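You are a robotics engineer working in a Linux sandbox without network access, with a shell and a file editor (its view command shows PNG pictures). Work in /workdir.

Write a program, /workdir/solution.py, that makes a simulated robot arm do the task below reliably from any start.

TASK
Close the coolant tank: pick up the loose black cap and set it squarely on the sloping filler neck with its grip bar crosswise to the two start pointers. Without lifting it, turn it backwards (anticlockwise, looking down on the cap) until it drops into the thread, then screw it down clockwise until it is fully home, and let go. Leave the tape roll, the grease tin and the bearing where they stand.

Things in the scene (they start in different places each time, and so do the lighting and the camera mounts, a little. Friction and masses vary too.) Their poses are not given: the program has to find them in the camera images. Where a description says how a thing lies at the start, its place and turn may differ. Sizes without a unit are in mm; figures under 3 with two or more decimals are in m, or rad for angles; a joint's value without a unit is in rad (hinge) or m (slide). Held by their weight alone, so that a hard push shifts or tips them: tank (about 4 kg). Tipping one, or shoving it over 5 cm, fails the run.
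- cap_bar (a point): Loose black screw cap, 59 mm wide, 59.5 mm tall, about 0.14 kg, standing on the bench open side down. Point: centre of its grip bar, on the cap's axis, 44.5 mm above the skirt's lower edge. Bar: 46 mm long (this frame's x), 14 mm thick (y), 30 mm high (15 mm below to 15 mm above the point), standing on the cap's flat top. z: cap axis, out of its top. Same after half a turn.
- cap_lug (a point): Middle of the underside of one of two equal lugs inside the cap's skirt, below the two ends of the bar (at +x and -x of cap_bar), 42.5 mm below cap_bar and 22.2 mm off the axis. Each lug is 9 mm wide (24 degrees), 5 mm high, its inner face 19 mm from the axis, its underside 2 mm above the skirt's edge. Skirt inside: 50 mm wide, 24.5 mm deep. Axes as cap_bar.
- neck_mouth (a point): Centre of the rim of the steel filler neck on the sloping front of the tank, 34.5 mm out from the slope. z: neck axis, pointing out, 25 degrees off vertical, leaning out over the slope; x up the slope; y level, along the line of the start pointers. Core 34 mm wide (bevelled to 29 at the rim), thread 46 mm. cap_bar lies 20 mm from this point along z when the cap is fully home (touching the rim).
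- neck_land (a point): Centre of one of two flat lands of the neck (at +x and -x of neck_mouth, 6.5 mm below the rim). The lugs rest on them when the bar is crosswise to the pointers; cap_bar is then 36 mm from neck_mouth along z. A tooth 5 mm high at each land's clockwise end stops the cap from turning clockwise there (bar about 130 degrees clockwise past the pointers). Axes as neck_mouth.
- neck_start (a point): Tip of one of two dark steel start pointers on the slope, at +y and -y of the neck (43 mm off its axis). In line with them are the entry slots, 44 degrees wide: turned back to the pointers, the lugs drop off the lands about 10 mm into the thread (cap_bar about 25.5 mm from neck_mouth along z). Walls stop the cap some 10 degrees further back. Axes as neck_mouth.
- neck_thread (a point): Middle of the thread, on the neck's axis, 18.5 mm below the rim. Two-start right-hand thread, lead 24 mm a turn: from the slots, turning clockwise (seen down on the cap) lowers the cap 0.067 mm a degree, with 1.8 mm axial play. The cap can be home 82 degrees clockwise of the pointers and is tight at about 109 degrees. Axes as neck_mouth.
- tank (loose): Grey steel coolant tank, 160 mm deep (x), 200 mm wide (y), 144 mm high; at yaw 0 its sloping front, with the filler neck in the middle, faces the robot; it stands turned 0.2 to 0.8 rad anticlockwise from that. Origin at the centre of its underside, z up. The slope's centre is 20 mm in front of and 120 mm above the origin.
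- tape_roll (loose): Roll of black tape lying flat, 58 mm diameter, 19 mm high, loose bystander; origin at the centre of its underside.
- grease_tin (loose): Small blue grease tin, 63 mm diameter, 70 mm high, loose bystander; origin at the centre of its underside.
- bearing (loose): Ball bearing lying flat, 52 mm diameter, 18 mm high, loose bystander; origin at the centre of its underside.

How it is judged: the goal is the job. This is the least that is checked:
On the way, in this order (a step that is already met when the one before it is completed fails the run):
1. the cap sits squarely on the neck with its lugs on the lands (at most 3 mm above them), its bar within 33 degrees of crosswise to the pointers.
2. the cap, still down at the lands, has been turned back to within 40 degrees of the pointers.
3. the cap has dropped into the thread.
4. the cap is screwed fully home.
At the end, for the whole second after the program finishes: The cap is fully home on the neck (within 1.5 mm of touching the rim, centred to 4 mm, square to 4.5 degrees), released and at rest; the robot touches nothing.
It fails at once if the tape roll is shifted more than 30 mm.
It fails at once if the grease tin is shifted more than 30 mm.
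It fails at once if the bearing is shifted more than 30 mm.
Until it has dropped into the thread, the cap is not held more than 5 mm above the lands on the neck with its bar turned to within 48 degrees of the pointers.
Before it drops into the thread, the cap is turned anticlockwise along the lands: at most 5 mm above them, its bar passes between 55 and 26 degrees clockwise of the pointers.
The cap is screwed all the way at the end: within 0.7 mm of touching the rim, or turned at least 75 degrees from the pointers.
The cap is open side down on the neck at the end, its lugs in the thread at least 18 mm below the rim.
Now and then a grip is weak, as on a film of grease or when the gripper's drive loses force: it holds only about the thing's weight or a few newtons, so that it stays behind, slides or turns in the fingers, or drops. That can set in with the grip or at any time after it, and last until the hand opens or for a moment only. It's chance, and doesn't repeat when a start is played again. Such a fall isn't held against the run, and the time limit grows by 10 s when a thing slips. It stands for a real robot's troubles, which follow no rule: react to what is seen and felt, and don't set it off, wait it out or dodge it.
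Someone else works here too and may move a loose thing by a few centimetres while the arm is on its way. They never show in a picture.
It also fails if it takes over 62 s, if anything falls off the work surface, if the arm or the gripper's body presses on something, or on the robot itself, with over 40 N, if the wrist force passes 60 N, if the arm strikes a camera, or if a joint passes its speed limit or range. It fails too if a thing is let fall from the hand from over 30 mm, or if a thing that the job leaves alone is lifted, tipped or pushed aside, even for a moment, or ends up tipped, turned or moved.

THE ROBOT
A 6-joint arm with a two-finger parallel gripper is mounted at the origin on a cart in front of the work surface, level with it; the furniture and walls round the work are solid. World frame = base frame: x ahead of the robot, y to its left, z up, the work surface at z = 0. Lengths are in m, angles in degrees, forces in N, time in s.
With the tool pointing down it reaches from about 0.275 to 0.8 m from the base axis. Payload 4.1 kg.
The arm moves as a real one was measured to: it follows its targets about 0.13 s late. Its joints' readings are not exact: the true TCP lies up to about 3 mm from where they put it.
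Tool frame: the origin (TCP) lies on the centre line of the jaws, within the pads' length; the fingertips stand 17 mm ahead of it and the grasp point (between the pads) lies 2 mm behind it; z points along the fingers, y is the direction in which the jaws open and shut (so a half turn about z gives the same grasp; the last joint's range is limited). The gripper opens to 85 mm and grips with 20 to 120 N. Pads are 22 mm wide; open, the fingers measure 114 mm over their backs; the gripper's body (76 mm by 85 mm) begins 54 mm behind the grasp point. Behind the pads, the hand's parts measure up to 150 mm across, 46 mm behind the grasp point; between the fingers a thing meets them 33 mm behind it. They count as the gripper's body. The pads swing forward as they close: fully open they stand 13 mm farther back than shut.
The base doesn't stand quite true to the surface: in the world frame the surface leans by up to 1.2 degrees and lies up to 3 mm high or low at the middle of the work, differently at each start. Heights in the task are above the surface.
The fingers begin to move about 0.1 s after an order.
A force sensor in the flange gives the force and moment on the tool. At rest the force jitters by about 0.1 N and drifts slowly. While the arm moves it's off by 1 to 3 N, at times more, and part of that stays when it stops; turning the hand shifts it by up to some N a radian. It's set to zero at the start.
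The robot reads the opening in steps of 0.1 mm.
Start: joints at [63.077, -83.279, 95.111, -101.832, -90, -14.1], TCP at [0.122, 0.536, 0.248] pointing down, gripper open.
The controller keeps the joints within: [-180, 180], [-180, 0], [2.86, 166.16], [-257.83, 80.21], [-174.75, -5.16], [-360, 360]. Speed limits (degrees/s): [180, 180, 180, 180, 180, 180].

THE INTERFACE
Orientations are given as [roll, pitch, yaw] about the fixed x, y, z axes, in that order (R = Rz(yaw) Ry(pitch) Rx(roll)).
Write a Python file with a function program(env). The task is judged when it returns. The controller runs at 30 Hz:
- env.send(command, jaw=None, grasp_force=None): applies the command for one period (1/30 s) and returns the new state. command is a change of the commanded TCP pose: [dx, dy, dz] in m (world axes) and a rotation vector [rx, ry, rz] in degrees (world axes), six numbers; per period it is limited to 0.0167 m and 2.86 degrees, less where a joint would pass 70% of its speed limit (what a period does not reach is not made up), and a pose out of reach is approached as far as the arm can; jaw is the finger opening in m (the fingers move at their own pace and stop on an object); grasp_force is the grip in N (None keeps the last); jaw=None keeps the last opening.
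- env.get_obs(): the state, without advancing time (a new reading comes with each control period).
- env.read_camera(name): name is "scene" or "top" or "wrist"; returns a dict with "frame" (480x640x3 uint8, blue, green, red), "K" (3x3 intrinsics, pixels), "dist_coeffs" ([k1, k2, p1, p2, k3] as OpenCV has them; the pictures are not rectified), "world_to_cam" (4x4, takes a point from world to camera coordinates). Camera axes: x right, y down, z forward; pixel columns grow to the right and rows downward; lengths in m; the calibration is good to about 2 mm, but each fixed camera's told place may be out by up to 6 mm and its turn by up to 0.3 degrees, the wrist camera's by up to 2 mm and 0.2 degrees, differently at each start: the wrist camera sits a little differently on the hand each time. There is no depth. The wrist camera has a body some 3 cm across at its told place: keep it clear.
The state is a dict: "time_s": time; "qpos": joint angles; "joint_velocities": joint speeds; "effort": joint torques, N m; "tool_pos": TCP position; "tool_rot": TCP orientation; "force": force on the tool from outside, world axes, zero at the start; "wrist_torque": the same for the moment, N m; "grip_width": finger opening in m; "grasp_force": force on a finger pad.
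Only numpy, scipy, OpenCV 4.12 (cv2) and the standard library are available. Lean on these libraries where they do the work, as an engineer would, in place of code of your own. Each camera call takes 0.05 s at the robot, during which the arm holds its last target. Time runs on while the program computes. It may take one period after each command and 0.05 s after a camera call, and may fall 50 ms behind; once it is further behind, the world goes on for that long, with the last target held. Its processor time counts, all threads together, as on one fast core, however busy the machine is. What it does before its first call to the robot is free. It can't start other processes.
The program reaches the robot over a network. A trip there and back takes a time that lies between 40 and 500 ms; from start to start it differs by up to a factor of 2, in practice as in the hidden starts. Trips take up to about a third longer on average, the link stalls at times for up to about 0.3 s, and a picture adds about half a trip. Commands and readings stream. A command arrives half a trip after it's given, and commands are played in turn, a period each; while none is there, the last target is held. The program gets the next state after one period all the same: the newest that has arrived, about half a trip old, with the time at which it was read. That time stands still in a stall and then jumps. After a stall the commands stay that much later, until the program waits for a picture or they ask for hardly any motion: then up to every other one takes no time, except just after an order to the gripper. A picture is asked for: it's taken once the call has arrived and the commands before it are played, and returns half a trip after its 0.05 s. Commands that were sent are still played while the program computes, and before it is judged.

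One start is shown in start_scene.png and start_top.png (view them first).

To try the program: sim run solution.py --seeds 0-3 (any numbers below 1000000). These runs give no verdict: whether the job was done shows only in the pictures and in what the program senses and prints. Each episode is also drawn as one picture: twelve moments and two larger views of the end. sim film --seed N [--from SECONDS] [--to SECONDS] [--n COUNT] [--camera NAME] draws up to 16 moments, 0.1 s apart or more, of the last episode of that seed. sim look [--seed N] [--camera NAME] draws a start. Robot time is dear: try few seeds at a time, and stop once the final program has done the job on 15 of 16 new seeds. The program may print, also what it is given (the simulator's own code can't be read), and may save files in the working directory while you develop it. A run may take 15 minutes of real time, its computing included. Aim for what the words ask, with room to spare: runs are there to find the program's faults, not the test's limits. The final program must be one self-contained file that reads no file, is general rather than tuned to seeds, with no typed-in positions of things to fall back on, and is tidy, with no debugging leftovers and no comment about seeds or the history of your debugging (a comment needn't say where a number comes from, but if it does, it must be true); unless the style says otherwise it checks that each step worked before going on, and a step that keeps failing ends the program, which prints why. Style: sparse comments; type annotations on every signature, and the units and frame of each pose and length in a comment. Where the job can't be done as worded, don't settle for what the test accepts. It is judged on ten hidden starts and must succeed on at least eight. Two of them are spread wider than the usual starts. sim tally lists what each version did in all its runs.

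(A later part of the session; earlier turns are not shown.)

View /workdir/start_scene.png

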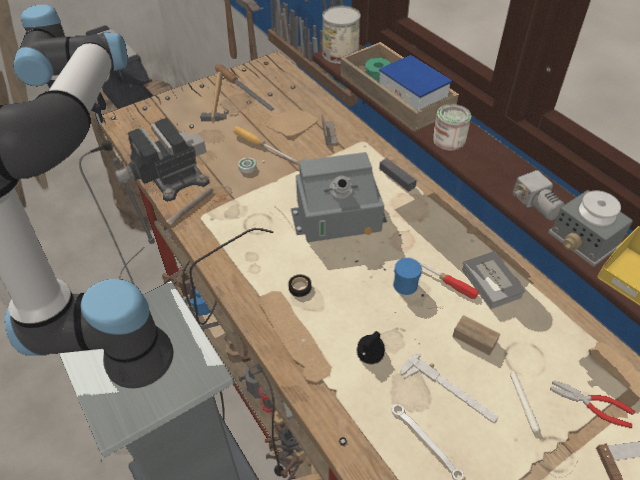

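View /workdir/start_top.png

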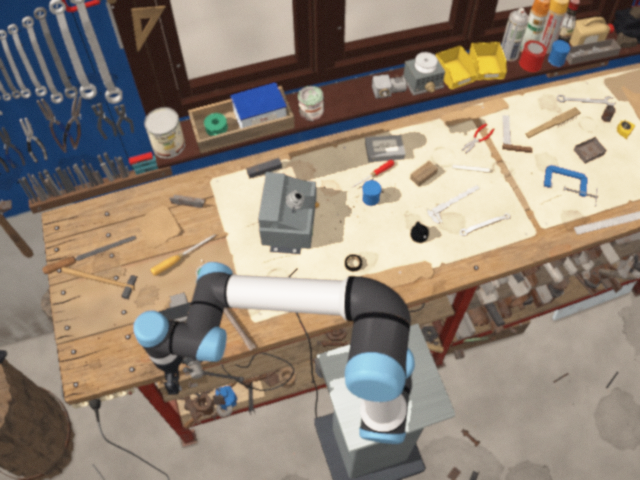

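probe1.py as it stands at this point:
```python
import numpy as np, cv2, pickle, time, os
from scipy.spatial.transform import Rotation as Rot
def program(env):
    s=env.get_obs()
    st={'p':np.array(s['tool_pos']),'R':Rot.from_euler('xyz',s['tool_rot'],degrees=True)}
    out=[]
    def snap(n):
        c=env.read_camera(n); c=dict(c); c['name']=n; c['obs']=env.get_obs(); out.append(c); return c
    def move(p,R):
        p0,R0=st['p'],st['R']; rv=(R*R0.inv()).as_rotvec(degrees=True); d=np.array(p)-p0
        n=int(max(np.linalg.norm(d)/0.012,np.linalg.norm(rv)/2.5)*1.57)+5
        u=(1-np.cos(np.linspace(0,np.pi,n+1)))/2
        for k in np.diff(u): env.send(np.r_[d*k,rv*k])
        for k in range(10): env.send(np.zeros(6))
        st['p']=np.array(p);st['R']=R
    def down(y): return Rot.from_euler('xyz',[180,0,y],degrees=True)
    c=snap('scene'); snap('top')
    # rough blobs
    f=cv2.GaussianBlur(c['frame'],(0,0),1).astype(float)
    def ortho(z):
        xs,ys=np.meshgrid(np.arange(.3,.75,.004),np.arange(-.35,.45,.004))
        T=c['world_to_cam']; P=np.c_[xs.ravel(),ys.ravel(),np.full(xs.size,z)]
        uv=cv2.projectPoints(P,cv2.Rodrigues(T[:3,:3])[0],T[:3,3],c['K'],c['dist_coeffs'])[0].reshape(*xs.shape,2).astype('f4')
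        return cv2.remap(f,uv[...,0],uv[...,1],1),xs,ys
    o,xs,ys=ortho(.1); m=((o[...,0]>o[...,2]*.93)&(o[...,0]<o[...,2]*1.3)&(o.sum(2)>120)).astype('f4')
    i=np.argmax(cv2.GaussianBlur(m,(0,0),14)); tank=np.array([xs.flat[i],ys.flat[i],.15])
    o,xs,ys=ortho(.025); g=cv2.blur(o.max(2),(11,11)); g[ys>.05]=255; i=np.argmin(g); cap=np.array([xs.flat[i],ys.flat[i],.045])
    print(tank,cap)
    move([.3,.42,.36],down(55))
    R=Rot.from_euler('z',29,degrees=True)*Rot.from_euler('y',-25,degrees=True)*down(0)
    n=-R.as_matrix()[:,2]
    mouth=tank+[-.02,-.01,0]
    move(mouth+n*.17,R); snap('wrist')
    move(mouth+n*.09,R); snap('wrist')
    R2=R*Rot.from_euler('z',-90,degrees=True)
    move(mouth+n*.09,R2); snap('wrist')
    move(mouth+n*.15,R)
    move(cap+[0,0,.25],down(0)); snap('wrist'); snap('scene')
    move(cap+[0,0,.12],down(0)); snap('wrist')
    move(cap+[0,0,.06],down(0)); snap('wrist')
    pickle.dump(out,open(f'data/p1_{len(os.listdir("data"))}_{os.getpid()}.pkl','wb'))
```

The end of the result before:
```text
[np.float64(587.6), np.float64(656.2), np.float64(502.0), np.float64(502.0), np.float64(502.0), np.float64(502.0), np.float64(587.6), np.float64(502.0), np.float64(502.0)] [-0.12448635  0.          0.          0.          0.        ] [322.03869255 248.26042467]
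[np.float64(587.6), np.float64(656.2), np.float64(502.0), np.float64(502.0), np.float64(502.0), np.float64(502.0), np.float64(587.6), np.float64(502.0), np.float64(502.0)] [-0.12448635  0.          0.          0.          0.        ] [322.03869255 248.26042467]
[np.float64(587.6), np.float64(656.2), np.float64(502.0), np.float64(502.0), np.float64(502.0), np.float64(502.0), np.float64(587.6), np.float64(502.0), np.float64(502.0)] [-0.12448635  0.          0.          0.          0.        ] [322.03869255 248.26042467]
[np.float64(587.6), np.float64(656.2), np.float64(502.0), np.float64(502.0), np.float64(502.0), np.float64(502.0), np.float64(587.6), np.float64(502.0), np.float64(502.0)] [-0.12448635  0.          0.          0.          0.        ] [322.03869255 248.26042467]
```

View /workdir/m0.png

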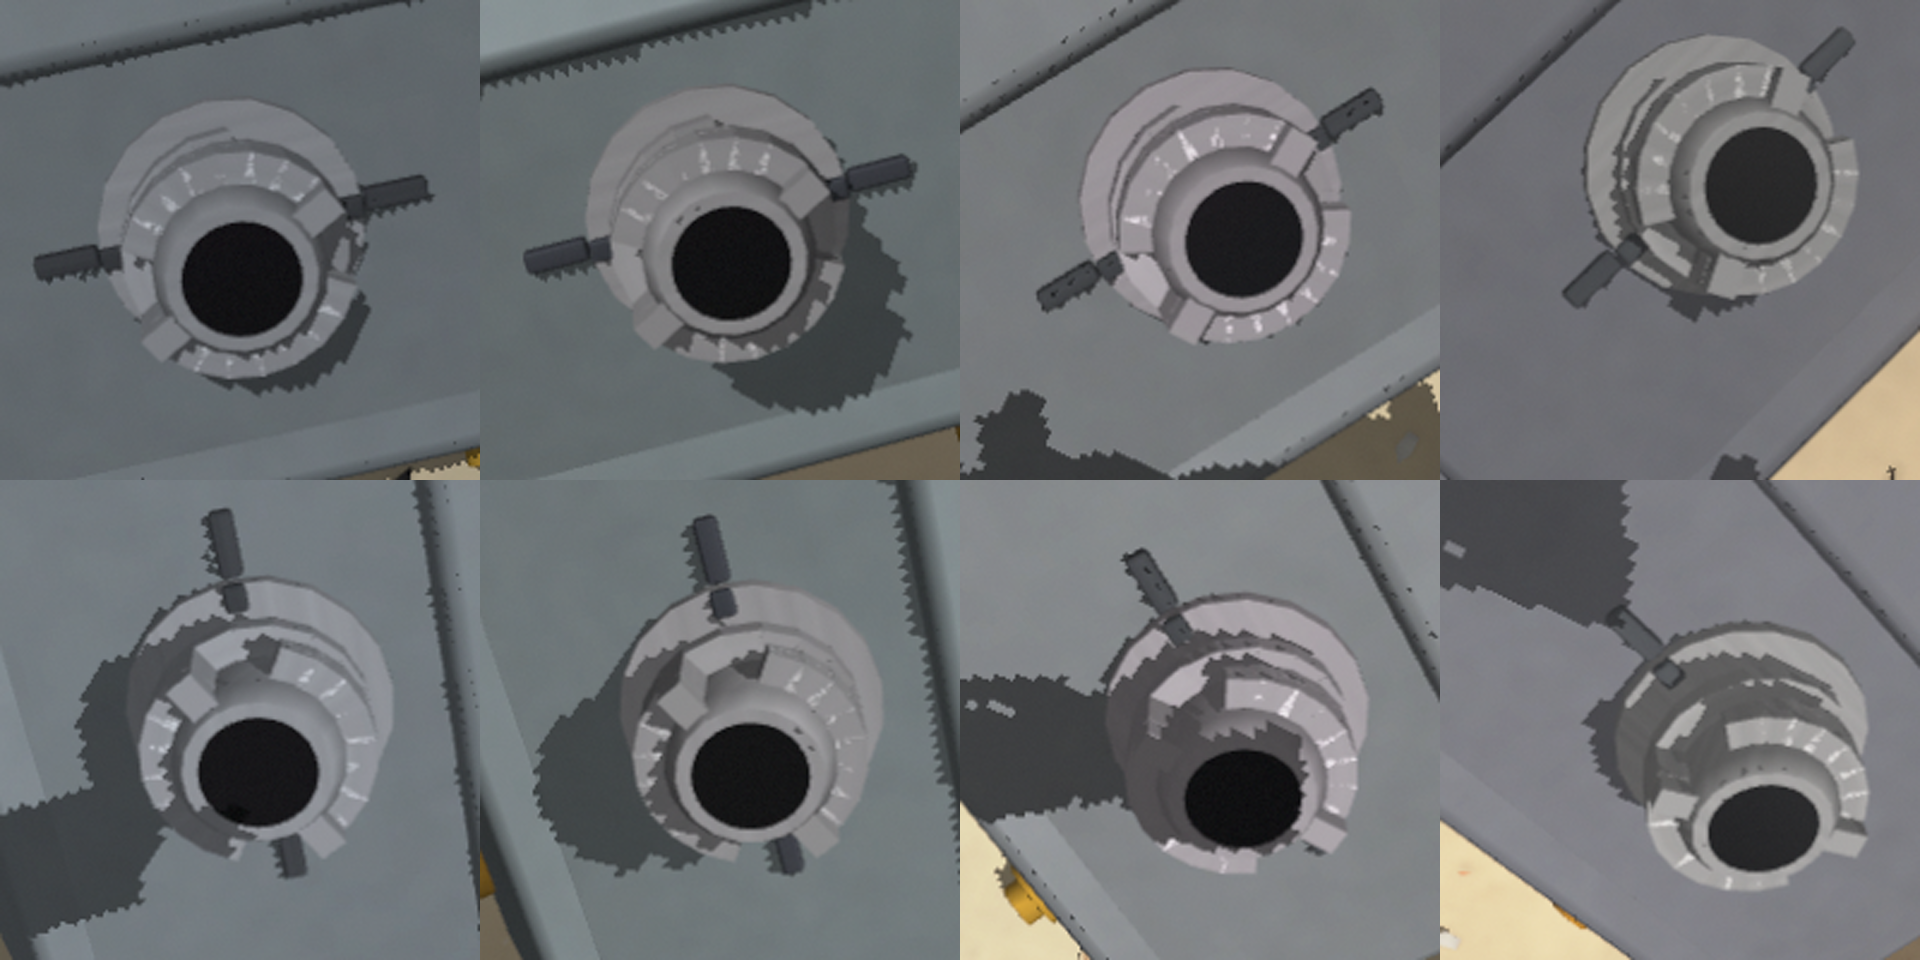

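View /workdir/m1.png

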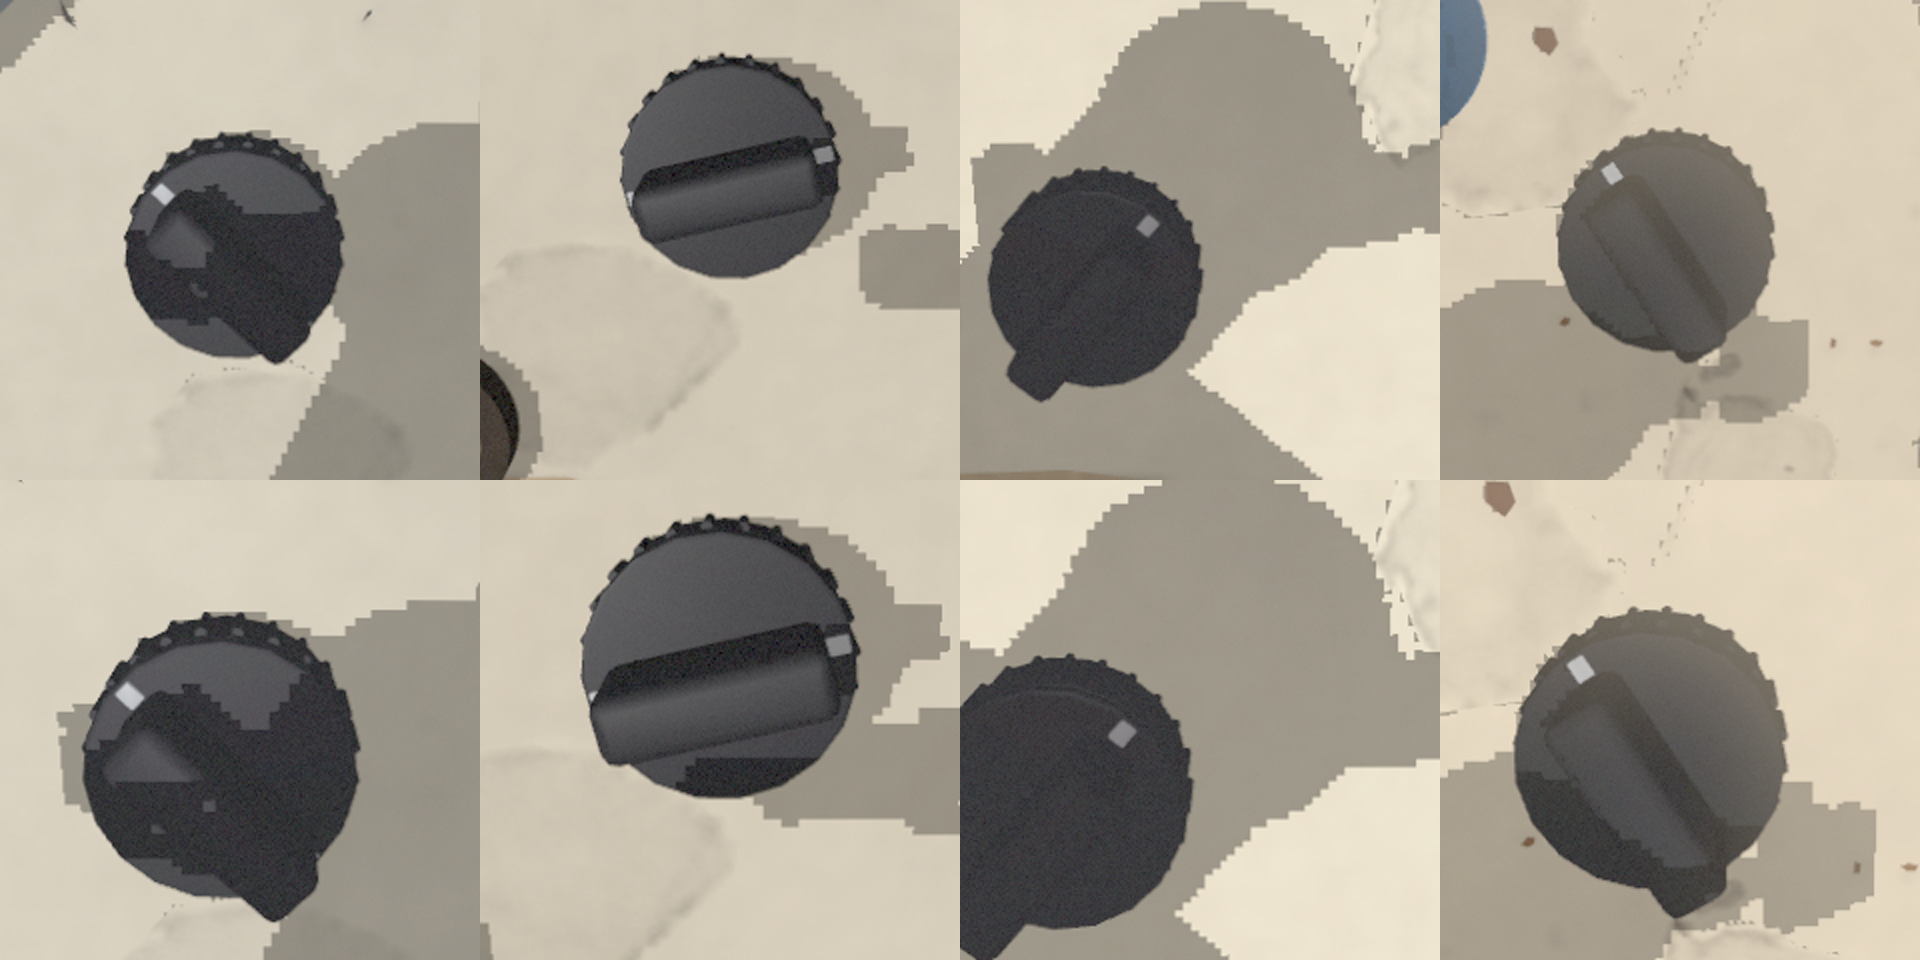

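```bash
cd /workdir; cat > an1.py <<'E'
import cv2,numpy as np,pickle,glob
from scipy.spatial.transform import Rotation as Rot
from scipy.optimize import least_squares
from scipy.ndimage import map_coordinates
np.set_printoptions(precision=2,suppress=True,linewidth=200)
def rays(c,uv):
    T=np.linalg.inv(c['world_to_cam']); n=cv2.undistortPointsIter(np.asarray(uv,float).reshape(-1,1,2),c['K'],c['dist_coeffs'],None,None,(3,30,1e-9)).reshape(-1,2)
    return T[:3,3],np.c_[n,np.ones(len(n))]@T[:3,:3].T
def proj(c,P):
    T=c['world_to_cam'];return cv2.projectPoints(np.asarray(P,float).reshape(-1,3),cv2.Rodrigues(T[:3,:3])[0],T[:3,3],c['K'],c['dist_coeffs'])[0].reshape(-1,2)
def bore(c):
    g=c['frame'].astype('f4').mean(2); s=cv2.blur(g,(25,25))[150:330,220:420]; y,x=np.unravel_index(s.argmin(),s.shape); ctr=np.array([x+220,y+150.])
    for it in range(3):
        a=np.linspace(0,2*np.pi,72,endpoint=False); d=np.c_[np.cos(a),np.sin(a)]; r=np.arange(0,45,.25)
        P=ctr+d[:,None]*r[None,:,None]; v=map_coordinates(g,[P[...,1],P[...,0]],order=1); lo=np.median(v[:,:20])
        i=(v>lo+14).argmax(1); pts=[]
        for k in range(72):
            hi=v[k,min(i[k]+9,len(r)-1)]; th=(hi+lo)/2; j=(v[k]>th).argmax(); pts.append(ctr+d[k]*(r[j]-.25*(v[k,j]-th)/(v[k,j]-v[k,j-1])))
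        pts=np.array(pts); ctr=pts.mean(0)
    return pts
if __name__=='__main__':
  for f in sorted(glob.glob('data/p1*')):
    o=pickle.load(open(f,'rb')); W=[c for c in o if c['name']=='wrist']
    Rs=[Rot.from_euler('xyz',c['obs']['tool_rot'],degrees=True).as_matrix() for c in W]
    for c,R in list(zip(W,Rs))[:2]:
        T=np.linalg.inv(c['world_to_cam']); print(' mount',R.T@(T[:3,3]-c['obs']['tool_pos'])*1e3,Rot.from_matrix(R.T@T[:3,:3]).as_euler('xyz',degrees=True))
    B=[rays(c,bore(c)) for c in W[:3]]
    def res(x):
        n=np.array([-np.sin(x[7])*np.cos(x[6]),-np.sin(x[7])*np.sin(x[6]),np.cos(x[7])]); out=[]
        for (o_,d),R in zip(B,Rs):
            o_=o_+R@[x[4],x[5],0]; t=((x[:3]-o_)@n)/(d@n); out.append((np.linalg.norm(o_+d*t[:,None]-x[:3],axis=1)-x[3])*1e3)
        return np.concatenate(out)
    r=least_squares(res,[*(W[1]['obs']['tool_pos']+Rs[1][:,2]*.09),.012,0,0,.5,.436],loss='soft_l1',f_scale=.1,x_scale=[.001]*6+[.1,.1])
    print(r.x[:6]*1e3,np.degrees(r.x[6:]),np.median(abs(r.fun)))
E
python3 an1.py
```

```text
 mount [  78.97    6.76 -124.93] [-18.12   0.04  90.  ]
 mount [  78.97    6.77 -124.96] [-18.12   0.03  90.  ]
[581.54  13.06 152.76  11.41   2.25   0.43] [40.4  24.56] 0.03596349611610216
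 mount [  78.97    6.75 -124.93] [-18.12   0.04  90.  ]
 mount [  78.97    6.77 -124.97] [-18.12   0.04  90.  ]
[484.8  152.83 151.96  11.36   1.95   0.27] [43.34 25.15] 0.07391151506186411
 mount [  78.97    6.76 -124.92] [-18.12   0.04  90.  ]
 mount [  78.96    6.77 -124.95] [-18.12   0.03  90.  ]
[603.59  16.92 150.56  11.43   1.15   0.9 ] [56.09 25.01] 0.04795887751091795
 mount [  78.97    6.76 -124.93] [-18.12   0.04  90.  ]
 mount [  78.96    6.77 -124.96] [-18.12   0.03  90.  ]
[381.15  64.89 364.53 109.46 -78.96  -6.77] [-486.36  247.04] 1.1102230246251565e-13
```

```bash
cd /workdir; cat > an2.py <<'E'
from an1 import *
def contour(c):
    g=c['frame'].astype('f4').mean(2); s=cv2.blur(g,(55,55))[130:310,220:420]; y,x=np.unravel_index(s.argmin(),s.shape); ctr=np.array([x+220,y+130.])
    lo=np.median(g[int(ctr[1])-20:int(ctr[1])+20,int(ctr[0])-20:int(ctr[0])+20])
    m=(g<max(50,lo+22)).astype('u1'); cs=[k for k in cv2.findContours(m,0,1)[0] if cv2.pointPolygonTest(k,tuple(ctr),False)>0][0][:,0].astype(float)
    ctr=cs.mean(0); d=cs-ctr; d/=np.linalg.norm(d,axis=1)[:,None]; r=np.arange(-3,3.1,.25)
    P=cs[:,None]+d[:,None]*r[None,:,None]; v=map_coordinates(g,[P[...,1],P[...,0]],order=1)
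    w=np.maximum(np.diff(v,axis=1),0)**2; pts=cs+d*((w@(r[1:]-.125))/w.sum(1))[:,None]
    mm=np.zeros_like(m); cv2.fillPoly(mm,[cs.astype('i4')],1); mm=cv2.erode(mm,np.ones((5,5)))
    gg=g*mm; y,x=np.unravel_index(cv2.blur(gg,(3,3)).argmax(),g.shape); w=(gg>(lo+gg[y,x])/2).astype('u1'); n,l,st,ce=cv2.connectedComponentsWithStats(w)
    return pts,ce[l[y,x]],st[l[y,x],4]
import matplotlib; matplotlib.use('Agg'); import matplotlib.pyplot as plt
fig,ax=plt.subplots(4,1,figsize=(14,12))
for fi,f in enumerate(sorted(glob.glob('data/p1*'))):
    o=pickle.load(open(f,'rb')); W=[c for c in o if c['name']=='wrist'][3:]
    if fi>=2: W=W[1:]
    C=[contour(c) for c in W]; B=[rays(c,k[0]) for c,k in zip(W,C)]; M=[rays(c,k[1]) for c,k in zip(W,C)]
    def res(x,full=False):
        out=[];ang=[]
        for o_,d in B:
            a=(o_+d*((x[2]-o_[2])/d[:,2])[:,None])[:,:2]-x[:2]; b=(o_+d*((x[2]+.0295-o_[2])/d[:,2])[:,None])[:,:2]-x[:2]
            t=np.clip(-(a*(b-a)).sum(1)/((b-a)**2).sum(1),0,1); q=a+t[:,None]*(b-a); out.append((np.linalg.norm(q,axis=1)-x[3])*1e3); ang.append(np.degrees(np.arctan2(q[:,1],q[:,0])))
        return (out,ang) if full else np.concatenate(out)
    r=least_squares(res,[*W[0]['obs']['tool_pos'][:2],0,.029],loss='cauchy',f_scale=.4,x_scale=.001)
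    print(r.x*1e3)
    for (o_,d),k in zip(M,C):
        q=(o_+d[0]*(r.x[2]+.0295-o_[2])/d[0,2])[:2]-r.x[:2]; print('  mark',np.linalg.norm(q)*1e3,np.degrees(np.arctan2(q[1],q[0])),k[2])
    for e,a in zip(*res(r.x,1)): ax[fi].plot(a,e+r.x[3]*1e3,'.')
    ax[fi].set_ylim(27,32);ax[fi].grid()
plt.savefig('m0.png')
E
python3 an2.py
```

```text
Traceback (most recent call last):
  File "/workdir/an2.py", line 12, in <module>
    import matplotlib; matplotlib.use('Agg'); import matplotlib.pyplot as plt
    ^^^^^^^^^^^^^^^^^
ModuleNotFoundError: No module named 'matplotlib'
```

```bash
cd /workdir; python3 - <<'E'
s=open('an2.py').read()
s=s.replace("import matplotlib; matplotlib.use('Agg'); import matplotlib.pyplot as plt\nfig,ax=plt.subplots(4,1,figsize=(14,12))","im=np.full((1000,1440,3),255,'u1')")
s=s[:s.index("    for e,a in zip")]+'''    for rr in range(28,32): cv2.line(im,(0,int(fi*250+(32-rr)*50)),(1440,int(fi*250+(32-rr)*50)),(200,200,200)); cv2.putText(im,str(rr),(0,int(fi*250+(32-rr)*50)),0,.5,(0,0,0))
    for e,a,col in zip(*res(r.x,1),[(255,0,0),(0,150,0),(0,0,255)]):
        for ee,aa in zip(e+r.x[3]*1e3,a):
            if ee<32: cv2.circle(im,(int(aa*4+720),int(fi*250+(32-ee)*50)),2,col,-1)
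cv2.imwrite('m0.png',im)
'''
open('an2.py','w').write(s)
E
python3 an2.py
```

View /workdir/m0.png

```text
[473.36 -71.01   0.89  29.17]
  mark 25.345615641317853 46.27922326672519 37
  mark 25.192312499181146 46.44859934722992 66
  mark 25.11202173897847 46.58835641341668 107
[ 468.66 -123.    169.69   16.43]
  mark 14.13713931149584 -78.52407733776364 30
  mark 26.954602833852583 -34.30375560378449 64
  mark 33.5254813782507 -21.169892915306857 102
[ 418.01 -170.07   -4.76   28.99]
  mark 24.868659422486243 -41.48439049276603 67
  mark 24.767180964786117 -41.37953611396323 105
[ 570.05 -252.49   -2.33   29.11]
  mark 25.442801467299898 32.09436560302061 69
  mark 25.486911358730968 32.421859106098175 109
```

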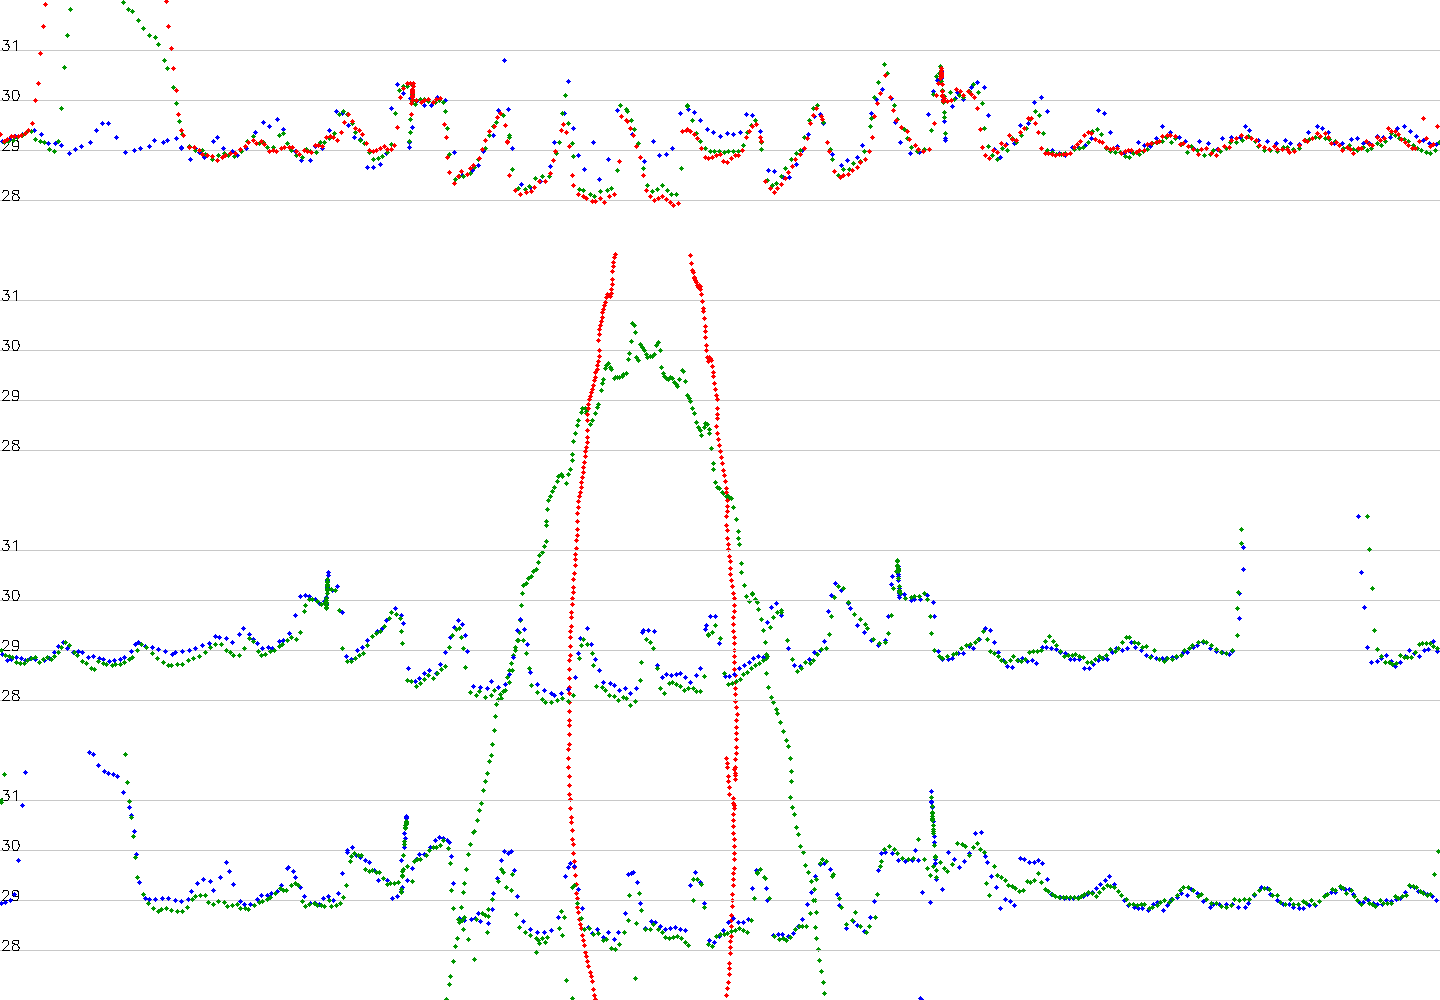

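```bash
cd /workdir; cat > core.py <<'E'
"""Close the coolant tank: pick up the cap, seat it, back it into the thread and screw it home.

Lengths are in m, angles in degrees, forces in N. A pose is a 4x4 matrix from the thing's
frame to the world frame unless its comment names another.
"""
from __future__ import annotations

from dataclasses import dataclass
from typing import Any, Callable

import cv2
import numpy as np
from scipy.ndimage import map_coordinates
from scipy.optimize import least_squares
from scipy.spatial.transform import Rotation

Array = np.ndarray
PERIOD = 1 / 30  # s

# Cap, m in the cap_bar frame
CAP_RADIUS = 0.0292
CAP_TOP, CAP_BOTTOM = -0.015, -0.0445
MARK_RADIUS = 0.0255  # white marks on the flat top, beyond the bar's ends

# Neck, m in the neck_mouth frame
NECK_TILT = 25.0
MOUTH_HEIGHT = 0.1513  # m above the bench
BORE_RADIUS = 0.0114  # the dark disc in the mouth
POINTER_Z = -0.032


class StepFailed(Exception):
    """A step did not work; the message says why."""


def pose(xyz: Any = (0, 0, 0), rpy: Any = (0, 0, 0)) -> Array:
    """xyz in m and rpy in degrees, both in the parent frame."""
    out = np.eye(4)
    out[:3, :3] = Rotation.from_euler("xyz", rpy, degrees=True).as_matrix()
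    out[:3, 3] = xyz
    return out


def apply(frame: Array, points: Any) -> Array:
    """Points (m) from the frame to its parent."""
    return np.asarray(points) @ frame[:3, :3].T + frame[:3, 3]


def difference(start: Array, goal: Array) -> Array:
    """Shift (m) and rotation vector (degrees) from start to goal, in their parent's axes."""
    turn = Rotation.from_matrix(goal[:3, :3] @ start[:3, :3].T).as_rotvec(degrees=True)
    return np.r_[goal[:3, 3] - start[:3, 3], turn]


def yaw_of(frame: Array) -> float:
    return float(np.degrees(np.arctan2(frame[1, 0], frame[0, 0])))


def wrap(angle: float, period: float) -> float:
    return (angle + period / 2) % period - period / 2


def circle(count: int) -> Array:
    """Unit vectors round the z axis."""
    angle = np.arange(count) * 2 * np.pi / count
    return np.c_[np.cos(angle), np.sin(angle), np.zeros(count)]


FLIP = pose(rpy=(180, 0, 0))


@dataclass
class View:
    image: Array
    K: Array
    distortion: Array
    camera: Array  # camera pose, m, world
    tool: Array  # TCP pose when the picture was taken, m, world

    def __post_init__(self) -> None:
        self.grey = cv2.cvtColor(self.image.astype(np.float32), cv2.COLOR_BGR2GRAY)

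    def project(self, points: Array) -> Array:
        """World points (m) to pixels."""
        local = apply(np.linalg.inv(self.camera), points)
        xy = np.clip(local[..., :2] / np.maximum(local[..., 2:], 1e-3), -0.9, 0.9)
        k1, k2, p1, p2, k3 = self.distortion
        x, y, r2 = xy[..., 0], xy[..., 1], (xy**2).sum(-1)
        gain = 1 + r2 * (k1 + r2 * (k2 + r2 * k3)) + 2 * (p1 * y + p2 * x)
        bent = np.stack([x * gain + p2 * r2, y * gain + p1 * r2], -1)
        return bent * np.diag(self.K)[:2] + self.K[:2, 2]

    def rays(self, pixels: Array) -> Array:
        """World directions of the pixels."""
        xy = cv2.undistortPoints(pixels.reshape(-1, 1, 2), self.K, self.distortion).reshape(-1, 2)
        return np.c_[xy, np.ones(len(xy))] @ self.camera[:3, :3].T

    def sample(self, pixels: Array) -> Array:
        return map_coordinates(self.grey, [pixels[..., 1], pixels[..., 0]], order=1, mode="nearest")

    def flatten(self, plane: Array, half: float, step: float) -> tuple[Array, Array]:
        """The picture laid on a frame's xy plane within +-half (m), and each cell's world point (m)."""
        ticks = np.arange(-half, half + step / 2, step)
        x, y = np.meshgrid(ticks, ticks)
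        points = apply(plane, np.stack([x, y, np.zeros_like(x)], -1))
        flat = cv2.remap(self.image, self.project(points).astype(np.float32), None, cv2.INTER_LINEAR,
                         borderMode=cv2.BORDER_REPLICATE)
        return flat.astype(np.float32), points


def dark_disc_score(flat: Array, step: float, disc: float, ring: tuple[float, float]) -> Array:
    """How much darker a disc is than the ring round it; step and radii in m."""
    reach = int(ring[1] / step)
    radius = np.hypot(*np.mgrid[-reach:reach + 1, -reach:reach + 1]) * step
    inner = (radius <= disc).astype(np.float32)
    outer = ((radius >= ring[0]) & (radius <= ring[1])).astype(np.float32)
    value = flat.max(axis=2) + 10
    return cv2.filter2D(np.log(value), -1, outer / outer.sum()) - np.log(cv2.filter2D(value, -1, inner / inner.sum()))


def rising_edges(view: View, guess: Array, centre: Array, reach: float) -> Array:
    """Dark-to-bright edges on lines from the centre through the guesses; all in pixels."""
    outward = guess - centre
    outward /= np.linalg.norm(outward, axis=1, keepdims=True)
    offsets = np.arange(-reach - 2, reach + 2.1, 0.5)
    profile = view.sample(guess[:, None] + outward[:, None] * offsets[:, None])
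    contrast = np.log((profile[:, 8:] + 10) / (profile[:, :-8] + 10))
    contrast += 0.3 * np.log((profile[:, 5:-3] + 10) / (profile[:, 3:-5] + 10))
    best = contrast.argmax(axis=1)
    window = best[:, None] + np.arange(9)
    rise = np.maximum(np.diff(np.take_along_axis(profile, window, 1)), 0) ** 2 + 1e-6
    offset = (rise * (offsets[window[:, 1:]] - 0.25)).sum(1) / rise.sum(1)
    return (guess + outward * offset[:, None])[contrast.max(axis=1) > 0.35]


def on_plane(frame: Array, eye: Array, rays: Array, z: float = 0.0) -> Array:
    """Where world rays from the eye (m, world) meet height z (m) of a frame: xy in m, that frame."""
    origin, direction = (eye - frame[:3, 3]) @ frame[:3, :3], rays @ frame[:3, :3]
    return origin[:2] + direction[:, :2] * ((z - origin[2]) / direction[:, 2:])


def neck_pose(mouth: Array, yaw: float) -> Array:
    """mouth in m, world; yaw is the tank's."""
    return pose(mouth, (0, -NECK_TILT, yaw))


def bore_rays(view: View, neck: Array) -> Array:
    """World rays through the edge of the dark bore, sought round the guessed neck pose."""
    step = 0.001
    flat, points = view.flatten(neck, 0.09, step)
    score = dark_disc_score(flat, step, 0.010, (0.0125, 0.0155))
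    centre = points.reshape(-1, 3)[score.argmax()]
    guess = view.project(centre + BORE_RADIUS * circle(60) @ neck[:3, :3].T)
    edges = rising_edges(view, guess, guess.mean(axis=0), 5)
    if len(edges) < 40:
        raise StepFailed("the neck's bore is not in view")
    return view.rays(edges)


def fit_neck(views: list[View], neck: Array, calibrate: bool = False) -> tuple[Array, Array]:
    """Neck pose, and the camera's shift on the hand (m, tool frame) if the views differ in roll."""
    rays = [bore_rays(view, neck) for view in views]

    def misfit(x: Array) -> Array:  # x: mouth (mm, world), camera shift (mm, tool x and y)
        frame = neck.copy()
        frame[:3, 3] = x[:3] / 1e3
        eyes = [view.camera[:3, 3] + view.tool[:3, :2] @ x[3:] / 1e3 for view in views]
        radii = np.concatenate([np.linalg.norm(on_plane(frame, e, r), axis=1) for e, r in zip(eyes, rays)])
        return np.r_[(radii - BORE_RADIUS) * 1e3, x[3:] * (0.01 if calibrate else 100)]

    start = apply(neck, np.r_[on_plane(neck, views[0].camera[:3, 3], rays[0]).mean(axis=0), 0])
    fit = least_squares(misfit, np.r_[start * 1e3, 0, 0], loss="soft_l1", f_scale=0.1, max_nfev=40)
    mouth, shift = fit.x[:3] / 1e3, np.r_[fit.x[3:] / 1e3, 0]
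    if np.median(np.abs(fit.fun)) > 0.3 or abs(mouth[2] - MOUTH_HEIGHT) > 0.02 or np.linalg.norm(shift) > 0.006:
        raise StepFailed("what is seen does not fit the neck's bore")
    return neck_pose(mouth, yaw_of(neck)), shift


def pointer_yaw(views: list[View], neck: Array) -> float:
    """The tank's yaw, from the dark start pointers on both sides of the neck."""
    yaws = yaw_of(neck) + np.arange(-45, 45.1, 0.5)
    along = np.r_[np.linspace(-0.041, -0.031, 8), np.linspace(0.031, 0.041, 8)]
    x, y = np.meshgrid([-0.0042, -0.0012, 0, 0.0012, 0.0042], along)
    grid = np.stack([x, y, np.full_like(x, POINTER_Z)], -1)
    turns = Rotation.from_euler("yz", np.c_[np.full_like(yaws, -NECK_TILT), yaws], degrees=True).as_matrix()
    points = neck[:3, 3] + np.einsum("nij,abj->nabi", turns, grid)
    score = np.zeros(len(yaws))
    for view in views:
        level = np.log(view.sample(view.project(points)) + 5)
        darker = np.minimum(level[..., 0], level[..., 4]) - level[..., 1:4].mean(-1)
        score += np.clip(darker, 0, 0.5).mean(-1) / len(views)
    if score.max() < 0.08:
        raise StepFailed("the start pointers are not in view")
    near = np.abs(yaws - yaws[score.argmax()]) < 5
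    return float(np.average(yaws[near], weights=np.maximum(score[near] - 0.6 * score.max(), 0)))


def outline_gap(cap: Array, eye: Array, rays: Array) -> Array:
    """How far (m) world rays from the eye (m, world) pass outside the cap's body."""
    low, high = on_plane(cap, eye, rays, CAP_BOTTOM), on_plane(cap, eye, rays, CAP_TOP)
    span = high - low
    share = np.clip(-(low * span).sum(1) / (span**2).sum(1), 0, 1)
    return np.linalg.norm(low + share[:, None] * span, axis=1) - CAP_RADIUS


def fit_outline(view: View, cap: Array, sector: float = 180, reaches: tuple[int, ...] = (12, 4)) -> Array:
    """Shift the guessed cap pose onto its outline, used within +-sector of the camera's side."""
    eye = view.camera[:3, 3]
    for reach in reaches:
        radial = circle(120)
        toward = apply(np.linalg.inv(cap), eye)[:2]
        facing = radial[:, :2] @ toward
        rim = radial * CAP_RADIUS
        rim[:, 2] = np.where(facing > CAP_RADIUS, CAP_BOTTOM, CAP_TOP)
        rim = rim[facing / np.linalg.norm(toward) >= np.cos(np.radians(sector))]
        centre = view.project(apply(cap, (0, 0, (CAP_TOP + CAP_BOTTOM) / 2)))
        edges = rising_edges(view, view.project(apply(cap, rim)), centre, reach)
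        if len(edges) < 0.5 * len(rim):
            raise StepFailed("the cap's outline is not in view")
        rays = view.rays(edges)

        def misfit(shift: Array) -> Array:  # shift in mm, world
            moved = cap.copy()
            moved[:3, 3] += shift / 1e3
            return outline_gap(moved, eye, rays) * 1e3

        fit = least_squares(misfit, np.zeros(3), loss="cauchy", f_scale=1.0, max_nfev=20, xtol=1e-3)
        cap = pose(fit.x / 1e3) @ cap
    if (np.abs(fit.fun) < 1.2).sum() < 0.55 * len(rim):
        raise StepFailed("what is seen does not fit the cap's outline")
    return cap


def find_mark(view: View, cap: Array) -> Array:
    """The clearest white mark on the cap's top: xy in m, in the given cap frame."""
    step = 0.0004
    plane = cap @ pose((0, 0, CAP_TOP))
    flat, points = view.flatten(plane, 0.034, step)
    local = apply(np.linalg.inv(plane), points)[..., :2]
    spots = cv2.morphologyEx(cv2.blur(flat.mean(axis=2), (3, 3)), cv2.MORPH_TOPHAT, np.ones((15, 15), np.uint8))
    spots[np.abs(np.linalg.norm(local, axis=2) - MARK_RADIUS + 0.001) > 0.0037] = 0
    peak = np.unravel_index(cv2.blur(spots, (7, 7)).argmax(), spots.shape)
    patch = (np.linalg.norm(local - local[peak], axis=2) < 0.004) & (spots > spots[peak] / 2)
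    if spots[peak] < 20 or patch.sum() < 25:
        raise StepFailed("the mark on the cap is not in view")
    return local[patch].mean(axis=0)


def turn_to_mark(view: View, cap: Array) -> Array:
    x, y = find_mark(view, cap)
    return cap @ pose(rpy=(0, 0, wrap(np.degrees(np.arctan2(y, x)), 180)))


def find_standing_cap(view: View, near: Array) -> Array:
    """Pose of the cap standing on the bench within some cm of near (m, world)."""
    step = 0.002
    flat, points = view.flatten(pose((near[0], near[1], near[2] - 0.027)), 0.11, step)
    score = dark_disc_score(flat, step, 0.027, (0.035, 0.041))
    score[np.linalg.norm(points[..., :2] - near[:2], axis=2) > 0.075] = -1
    centre = points.reshape(-1, 3)[score.argmax()]
    return turn_to_mark(view, fit_outline(view, pose((centre[0], centre[1], near[2]))))


def bench_map(view: View, height: float, step: float) -> tuple[Array, Array, Array]:
    """The view laid flat at a height (m, world), its cells' points, and which are within reach."""
    flat, points = view.flatten(pose((0.5, 0, height)), 0.48, step)
    reach = np.linalg.norm(points[..., :2], axis=2)
    return flat, points, (reach < 0.8) & (points[..., 0] > 0.28)


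def spot_tank(view: View) -> Array:
    """Rough place of the neck's mouth (m, world): the middle of the largest grey patch."""
    flat, points, reachable = bench_map(view, 0.11, 0.006)
    value, blueness = flat.sum(axis=2), flat[..., 0] / (flat[..., 2] + 1)
    paper = reachable & (value > np.percentile(value[reachable], 70))
    blueness /= np.median(blueness[paper])
    grey = (blueness > 1.15) & (blueness < 1.75) & (value > 0.2 * np.median(value[paper]))
    score = cv2.GaussianBlur((grey & reachable).astype(np.float32), (0, 0), 9)
    if score.max() < 0.4:
        raise StepFailed("the tank is not in view")
    return np.r_[points.reshape(-1, 3)[score.argmax(), :2], MOUTH_HEIGHT]


def spot_caps(view: View) -> list[Array]:
    """Rough places of cap_bar (m, world), the likeliest first."""
    step = 0.004
    flat, points, reachable = bench_map(view, 0.022, step)
    score = np.where(reachable, dark_disc_score(flat, step, 0.025, (0.046, 0.058)), -1).ravel()
    points = points.reshape(-1, 3)
    places = []
    while len(places) < 3 and score.max() > 0.5:
        place = points[score.argmax()]
        places.append(np.r_[place[:2], -CAP_BOTTOM])
        score[np.linalg.norm(points - place, axis=1) < 0.06] = -1
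    return places
E
cat > t1.py <<'E'
from core import *
import pickle,glob,time
np.set_printoptions(precision=2,suppress=True,linewidth=200)
def V(c): return View(c['frame'],c['K'],c['dist_coeffs'],np.linalg.inv(c['world_to_cam']),pose(c['obs']['tool_pos'],c['obs']['tool_rot']))
if __name__=='__main__':
 for f in sorted(glob.glob('data/p1*')):
    o=[V(c) for c in pickle.load(open(f,'rb'))]
    t=time.time(); m=spot_tank(o[0]); cs=spot_caps(o[0]); print(m*1e3,np.array(cs)*1e3,time.time()-t)
    t=time.time();n,sh=fit_neck(o[3:5],neck_pose(m,29),True); y=pointer_yaw(o[3:5],n);print(time.time()-t); print(n[:3,3]*1e3,sh*1e3,y,[pointer_yaw([v],n) for v in o[2:5]])
    n=neck_pose(n[:3,3],y); n,sh=fit_neck(o[3:5],n,True);print(n[:3,3]*1e3,sh*1e3)
    for v in (o[5],o[7],o[8]):
        t=time.time();c=find_standing_cap(v,cs[0]); print('  ',c[:3,3]*1e3,yaw_of(c),find_mark(v,c)*1e3,time.time()-t)
E
python3 t1.py
```

```text
[590.    6.  151.3] [[ 476.   -68.    44.5]
 [ 616.  -260.    44.5]
 [ 356.    -8.    44.5]] 0.02745652198791504
0.02330327033996582
[581.96  13.35 151.7 ] [2.72 0.47 0.  ] 43.55416439981157 [37.148494549043704, 37.578428115162275, 42.43919420524535]
[581.04  12.79 153.96] [1.76 0.38 0.  ]
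   [473.31 -70.89  45.33] 46.017824276394606 [25.3   0.01] 0.01825261116027832
   [473.11 -70.98  44.9 ] 46.24246709318885 [25.38  0.01] 0.0175626277923584
   [472.91 -70.89  44.56] 46.35278242031404 [25.35  0.02] 0.017802715301513672
[494.  150.  151.3] [[ 432.  -124.    44.5]
 [ 364.   -40.    44.5]
 [ 604.  -200.    44.5]] 0.025785446166992188
0.024573564529418945
[486.11 153.68 149.04] [3.3  0.49 0.  ] 47.426248006820494 [38.59934237687794, 38.703724252739875, 46.228822300384934]
[484.95 152.98 151.79] [2.13 0.38 0.  ]
   [ 438.15 -115.22   40.26] -77.86470107267836 [25.43  0.01] 0.020432710647583008
   [ 454.89 -123.5    40.11] -78.06354825875519 [25.7  -0.05] 0.02032756805419922
   [ 454.84 -123.09   40.16] -78.20124175762379 [25.79  0.04] 0.02028679847717285
[602.   18.  151.3] [[ 424.  -208.    44.5]
 [ 616.  -208.    44.5]
 [ 368.   -80.    44.5]] 0.02424168586730957
0.02137446403503418
[605.14  17.76 147.27] [2.63 1.08 0.  ] 62.020589901820706 [60.6473247883414, 60.756821742613226, 63.794368311801826]
[602.75  16.55 152.48] [0.41 0.85 0.  ]
   [ 417.72 -170.07   39.46] -41.20170477960857 [25.16 -0.03] 0.01719975471496582
   [ 417.36 -169.73   37.76] -41.3808451081804 [25.18 -0.02] 0.016972780227661133
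   [ 417.07 -169.49   37.64] -41.47588442367619 [25.19  0.06] 0.017604351043701172
[566.   54.  151.3] [[ 564.  -264.    44.5]
 [ 408.   -80.    44.5]
 [ 612.  -172.    44.5]] 0.025074243545532227
Traceback (most recent call last):
  File "/workdir/t1.py", line 9, in <module>
    t=time.time();n,sh=fit_neck(o[3:5],neck_pose(m,29),True); y=pointer_yaw(o[3:5],n);print(time.time()-t); print(n[:3,3]*1e3,sh*1e3,y,[pointer_yaw([v],n) for v in o[2:5]])
                       ~~~~~~~~^^^^^^^^^^^^^^^^^^^^^^^^^^^^^
  File "/workdir/core.py", line 175, in fit_neck
    raise StepFailed("what is seen does not fit the neck's bore")
core.StepFailed: what is seen does not fit the neck's bore
```

```bash
cd /workdir; python3 - <<'E'
s=open('core.py').read()
s=s.replace('''def pointer_yaw(views: list[View], neck: Array) -> float:
    """The tank's yaw, from the dark start pointers on both sides of the neck."""
    yaws = yaw_of(neck) + np.arange(-45, 45.1, 0.5)
''','''def turn_to_pointers(view: View, neck: Array, span: float) -> Array:
    """The neck pose with its yaw, sought within +-span, taken from the dark start pointers."""
    yaws = yaw_of(neck) + np.arange(-span, span, 0.5)
''')
a=s.index("    score = np.zeros(len(yaws))"); b=s.index("    if score.max() < 0.08")
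s=s[:a]+'''    level = np.log(view.sample(view.project(points)) + 5)
    darker = np.minimum(level[..., 0], level[..., 4]) - level[..., 1:4].mean(-1)
    score = np.clip(darker, 0, 0.5).mean(-1)
'''+s[b:]
s=s.replace('''    return float(np.average(yaws[near], weights=np.maximum(score[near] - 0.6 * score.max(), 0)))
''','''    return neck_pose(neck[:3, 3], np.average(yaws[near], weights=np.maximum(score[near] - 0.6 * score.max(), 0)))


def find_neck(view: View, near: Array) -> Array:
    """Rough neck pose, whatever the tank's yaw, within some cm of near (m, world)."""
    level, eye = pose(near), view.camera[:3, 3]
    mouth = apply(level, np.r_[on_plane(level, eye, bore_rays(view, level)).mean(axis=0), 0])
    return turn_to_pointers(view, neck_pose(mouth, 0), 180)
''')
open('core.py','w').write(s)
E
cat > arm.py <<'E'


class Arm:
    """Keeps track of the commanded TCP pose and of the newest state."""

    def __init__(self, env: Any) -> None:
        self.env = env
        self.state = env.get_obs()
        self.target = self.tool  # commanded TCP pose, m, world
        self.camera_shift = np.zeros(3)  # true minus told place of the wrist camera, m, tool frame
        self.jaw: float | None = None  # m
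        self.grip_force: float | None = None

    @property
    def tool(self) -> Array:
        return pose(self.state["tool_pos"], self.state["tool_rot"])

    @property
    def force(self) -> Array:
        return np.asarray(self.state["force"])

    def step(self, goal: Array) -> None:
        self.state = self.env.send(difference(self.target, goal), self.jaw, self.grip_force)
        self.target = goal

    def wait(self, seconds: float) -> None:
        for _ in range(round(seconds / PERIOD)):
            self.step(self.target)

    def settle(self) -> None:
        """Wait until the arm has caught up with its target and stands still."""
        for _ in range(45):
            self.step(self.target)
            gap = difference(self.tool, self.target)
            if np.linalg.norm(gap[:3]) < 0.0003 and np.linalg.norm(gap[3:]) < 0.15:
                return

    def move(self, *goals: Array, speed: float = 0.35, watch: Callable[[], None] | None = None) -> None:
        """Move through TCP poses (m, world), rounding the corners; speed is the peak in m/s."""
        legs, start, begin = [], self.target, 0
        for goal in goals:
            leg = difference(start, goal)
            length = np.linalg.norm(leg[:3])
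            seconds = max(1.57 * length / speed, 1.57 * np.linalg.norm(leg[3:]) / 80, np.sqrt(length * 2.5), 0.15)
            count = int(np.ceil(seconds / PERIOD))
            if legs:
                begin -= int(0.3 * min(count, legs[-1][2]))
            legs.append((leg, begin, count))
            start, begin = goal, begin + count
        origin = self.target
        for tick in range(1, begin + 1):
            goal = origin.copy()
            for leg, first, count in legs:
                part = leg * (1 - np.cos(np.pi * np.clip((tick - first) / count, 0, 1))) / 2
                goal[:3, 3] += part[:3]
                goal[:3, :3] = Rotation.from_rotvec(part[3:], degrees=True).as_matrix() @ goal[:3, :3]
            self.step(goal)
            if watch:
                watch()
        self.settle()

    def look(self, name: str = "wrist") -> View:
        shot = self.env.read_camera(name)
        self.state = self.env.get_obs()
        camera, tool = np.linalg.inv(shot["world_to_cam"]), self.tool
        if name == "wrist":
            camera[:3, 3] += tool[:3, :3] @ self.camera_shift
        return View(shot["frame"], np.asarray(shot["K"]), np.ravel(shot["dist_coeffs"]), camera, tool)
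E
cat > rec.py <<'E'


import pickle, os, traceback
_inner = program
class _Rec:
    def __init__(s, env): s.e=env; s.log=[]; s.shots=[]
    def get_obs(s): return s.e.get_obs()
    def send(s,c,jaw=None,grasp_force=None):
        st=s.e.send(c,jaw,grasp_force); s.log.append((np.array(c),jaw,grasp_force,dict(st),dict(NOTE))); return st
    def read_camera(s,n):
        c=s.e.read_camera(n); d=dict(c); d['name']=n; d['obs']=dict(s.e.get_obs()); d['note']=dict(NOTE); s.shots.append(d); return c
NOTE={}
def program(env):
    np.set_printoptions(precision=2,suppress=True,linewidth=200)
    r=_Rec(env); tag=f'{os.getpid()}'
    print('REC',tag)
    try: _inner(r)
    except Exception: print(traceback.format_exc())
    finally: pickle.dump((r.log,r.shots),open(f'data/r_{tag}.pkl','wb'))
E
cat > exp1.py <<'E'


def program(env):
    arm=Arm(env)
    sc=arm.look('scene'); m=spot_tank(sc); caps=spot_caps(sc)
    t=arm.target; up=pose((0,0,.07))@t
    over=pose(m+[0,0,.15],(180,0,yaw_of(t)))
    arm.jaw=0.036
    arm.move(up,over)
    neck=find_neck(arm.look(),m); print(neck[:3,3]*1e3,yaw_of(neck))
    lookp=lambda n,r: n@pose(rpy=(0,0,r))@pose((-.05,0,.075))@FLIP
    arm.move(lookp(neck,90)); a=arm.look()
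    arm.move(lookp(neck,0)); b=arm.look()
    neck,sh=fit_neck([a,b],neck,True); print(neck[:3,3]*1e3,sh*1e3)
    arm.camera_shift=sh; b.camera[:3,3]+=b.tool[:3,:3]@sh
    neck=turn_to_pointers(b,neck,15); print(yaw_of(neck),arm.state['time_s'])
    cap=pose(caps[0])
    arm.move(pose((0,0,.05))@arm.target,pose(caps[0]+[0,0,.21],(180,0,yaw_of(neck)-20)),pose(caps[0]+[0,0,.12],(180,0,yaw_of(neck)-20)))
    for h in (.045,.045,.0045):
        cap=find_standing_cap(arm.look(),cap[:3,3]); print('cap',cap[:3,3]*1e3,yaw_of(cap),arm.state['time_s'])
        cap=pose(cap[:3,3],(0,0,30+wrap(yaw_of(cap)-30,180)))
        arm.move(cap@pose((0,0,h))@FLIP)
    arm.look(); arm.jaw=0; arm.grip_force=60; arm.wait(.8); print(arm.state['grip_width'],arm.state['grasp_force']); arm.look()
    def inhand():
        v=arm.look(); c=fit_outline(v,v.tool@FLIP@pose((0,0,-.0045)),115,(8,4)); g=np.linalg.inv(v.tool)@c; print('inhand',g[:3,3]*1e3,find_mark(v,c)*1e3,arm.state['time_s']); return g,v
    arm.move(pose((0,0,.02))@arm.target); g,v=inhand()
    hi=arm.target.copy(); hi[2,3]=.25
    arm.move(hi,pose((0,0,.04))@lookp(neck,0),lookp(neck,0)); g2,v=inhand()
    neck,_=fit_neck([v],neck); print(neck[:3,3]*1e3,yaw_of(turn_to_pointers(v,neck,15)))
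    g[1,3]=0; gi=np.linalg.inv(g)
    at=lambda h,th: neck@pose((0,0,h),(0,0,th))@gi
    arm.move(at(.065,0),at(.047,0)); arm.wait(.3); arm.look()
    f0=arm.force.copy(); h=.047; th=0
    def st(h,th,ph):
        NOTE.update(h=h,th=th,ph=ph,neck=neck,f0=f0,g=g); arm.step(at(h,th)); return (arm.force-f0)@neck[:3,:3]
    while h>.032 and st(h,th,'land')[2]<6: h-=.005/30
    for i in range(15): st(h,th,'hold')
    arm.look()
    for i in range(60):
        if st(h,th,'back')[2]<3: break
        h+=.002/30
    while th<90: th+=1.5; st(h,th,'turn')
    for i in range(10): st(h,th,'hold')
    arm.look(); h0=h
    while h>h0-.013 and st(h,th,'drop')[2]<6: h-=.005/30
    for i in range(10): st(h,th,'hold')
    arm.look(); h+=.0012; hb=h0-.016
    t0=np.array(arm.state['wrist_torque'])
    while th>-30:
        th-=1 if th>10 else .5; h=max(h-.024/360,hb); f=st(h,th,'screw')
        if abs((arm.state['wrist_torque']-t0)@neck[:3,2])>.8 or np.linalg.norm(f)>35: break
    for i in range(10): st(h,th,'hold')
    arm.look(); arm.jaw=.04; arm.wait(.7); arm.look(); arm.move(at(h+.05,th)); arm.look()
E
cat > show.py <<'E'
import pickle,sys,numpy as np,cv2
from core import *
np.set_printoptions(precision=2,suppress=True,linewidth=200,floatmode='fixed')
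log,shots=pickle.load(open(f'data/r_{sys.argv[1]}.pkl','rb')); k=int(sys.argv[2]) if len(sys.argv)>2 else 3
for i,(c,j,gf,s,n) in enumerate(log):
    if 'h' in n and i%k==0:
        N=n['neck']; cap=np.linalg.inv(N)@pose(s['tool_pos'],s['tool_rot'])@n['g']
        print(f"{s['time_s']:.2f} {n['ph']:6s} cmd {n['h']*1e3:.2f} {n['th']:.1f} read",cap[:3,3]*1e3,f"{yaw_of(cap):.1f} F",(s['force']-n['f0'])@N[:3,:3],'T',s['wrist_torque']@N[:3,:3],f"{s['grip_width']*1e3:.1f} {s['grasp_force']:.0f}")
a=[c['frame'] for c in shots if c['name']=='wrist']
a=[(255*(x/255.)**.7).astype('u1') for x in a]
while len(a)%4: a.append(a[0]*0)
cv2.imwrite('m0.png',cv2.resize(np.vstack([np.hstack(a[i:i+4]) for i in range(0,len(a),4)]),None,fx=.75,fy=.75,interpolation=cv2.INTER_AREA))
E
cat core.py arm.py exp1.py rec.py > dev.py; sim run dev.py --seeds 0
```

```text
seed 0: ran (35.13 s)
  peaks (forces smoothed over 0.04 s; joint_speed as a share of its limit): {'wrist_N': 22.34, 'joint_speed': 0.49}
  printed:
    REC 1223
    [580.14  10.08 151.3 ] 41.47784745987175
    [581.19  12.86 153.71] [1.98 0.67 0.  ]
    40.95959927132857 7.75
    cap [475.02 -71.62  44.24] 45.986198232731 9.5583
    cap [474.94 -71.75  44.33] 45.25963876619473 10.5083
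    cap [474.92 -71.77  44.28] 45.181251421963395 10.9917
    0.013023999999999999 59.368135929107666
    inhand [0.21 0.22 4.03] [24.98  0.05] 13.3833
    inhand [0.18 0.25 3.85] [25.18  0.19] 15.2583
    [581.27  12.89 153.57] 40.93237008507772
seed 0 drawn, picture: /workdir/pics/film_6_0.png
1 run
```

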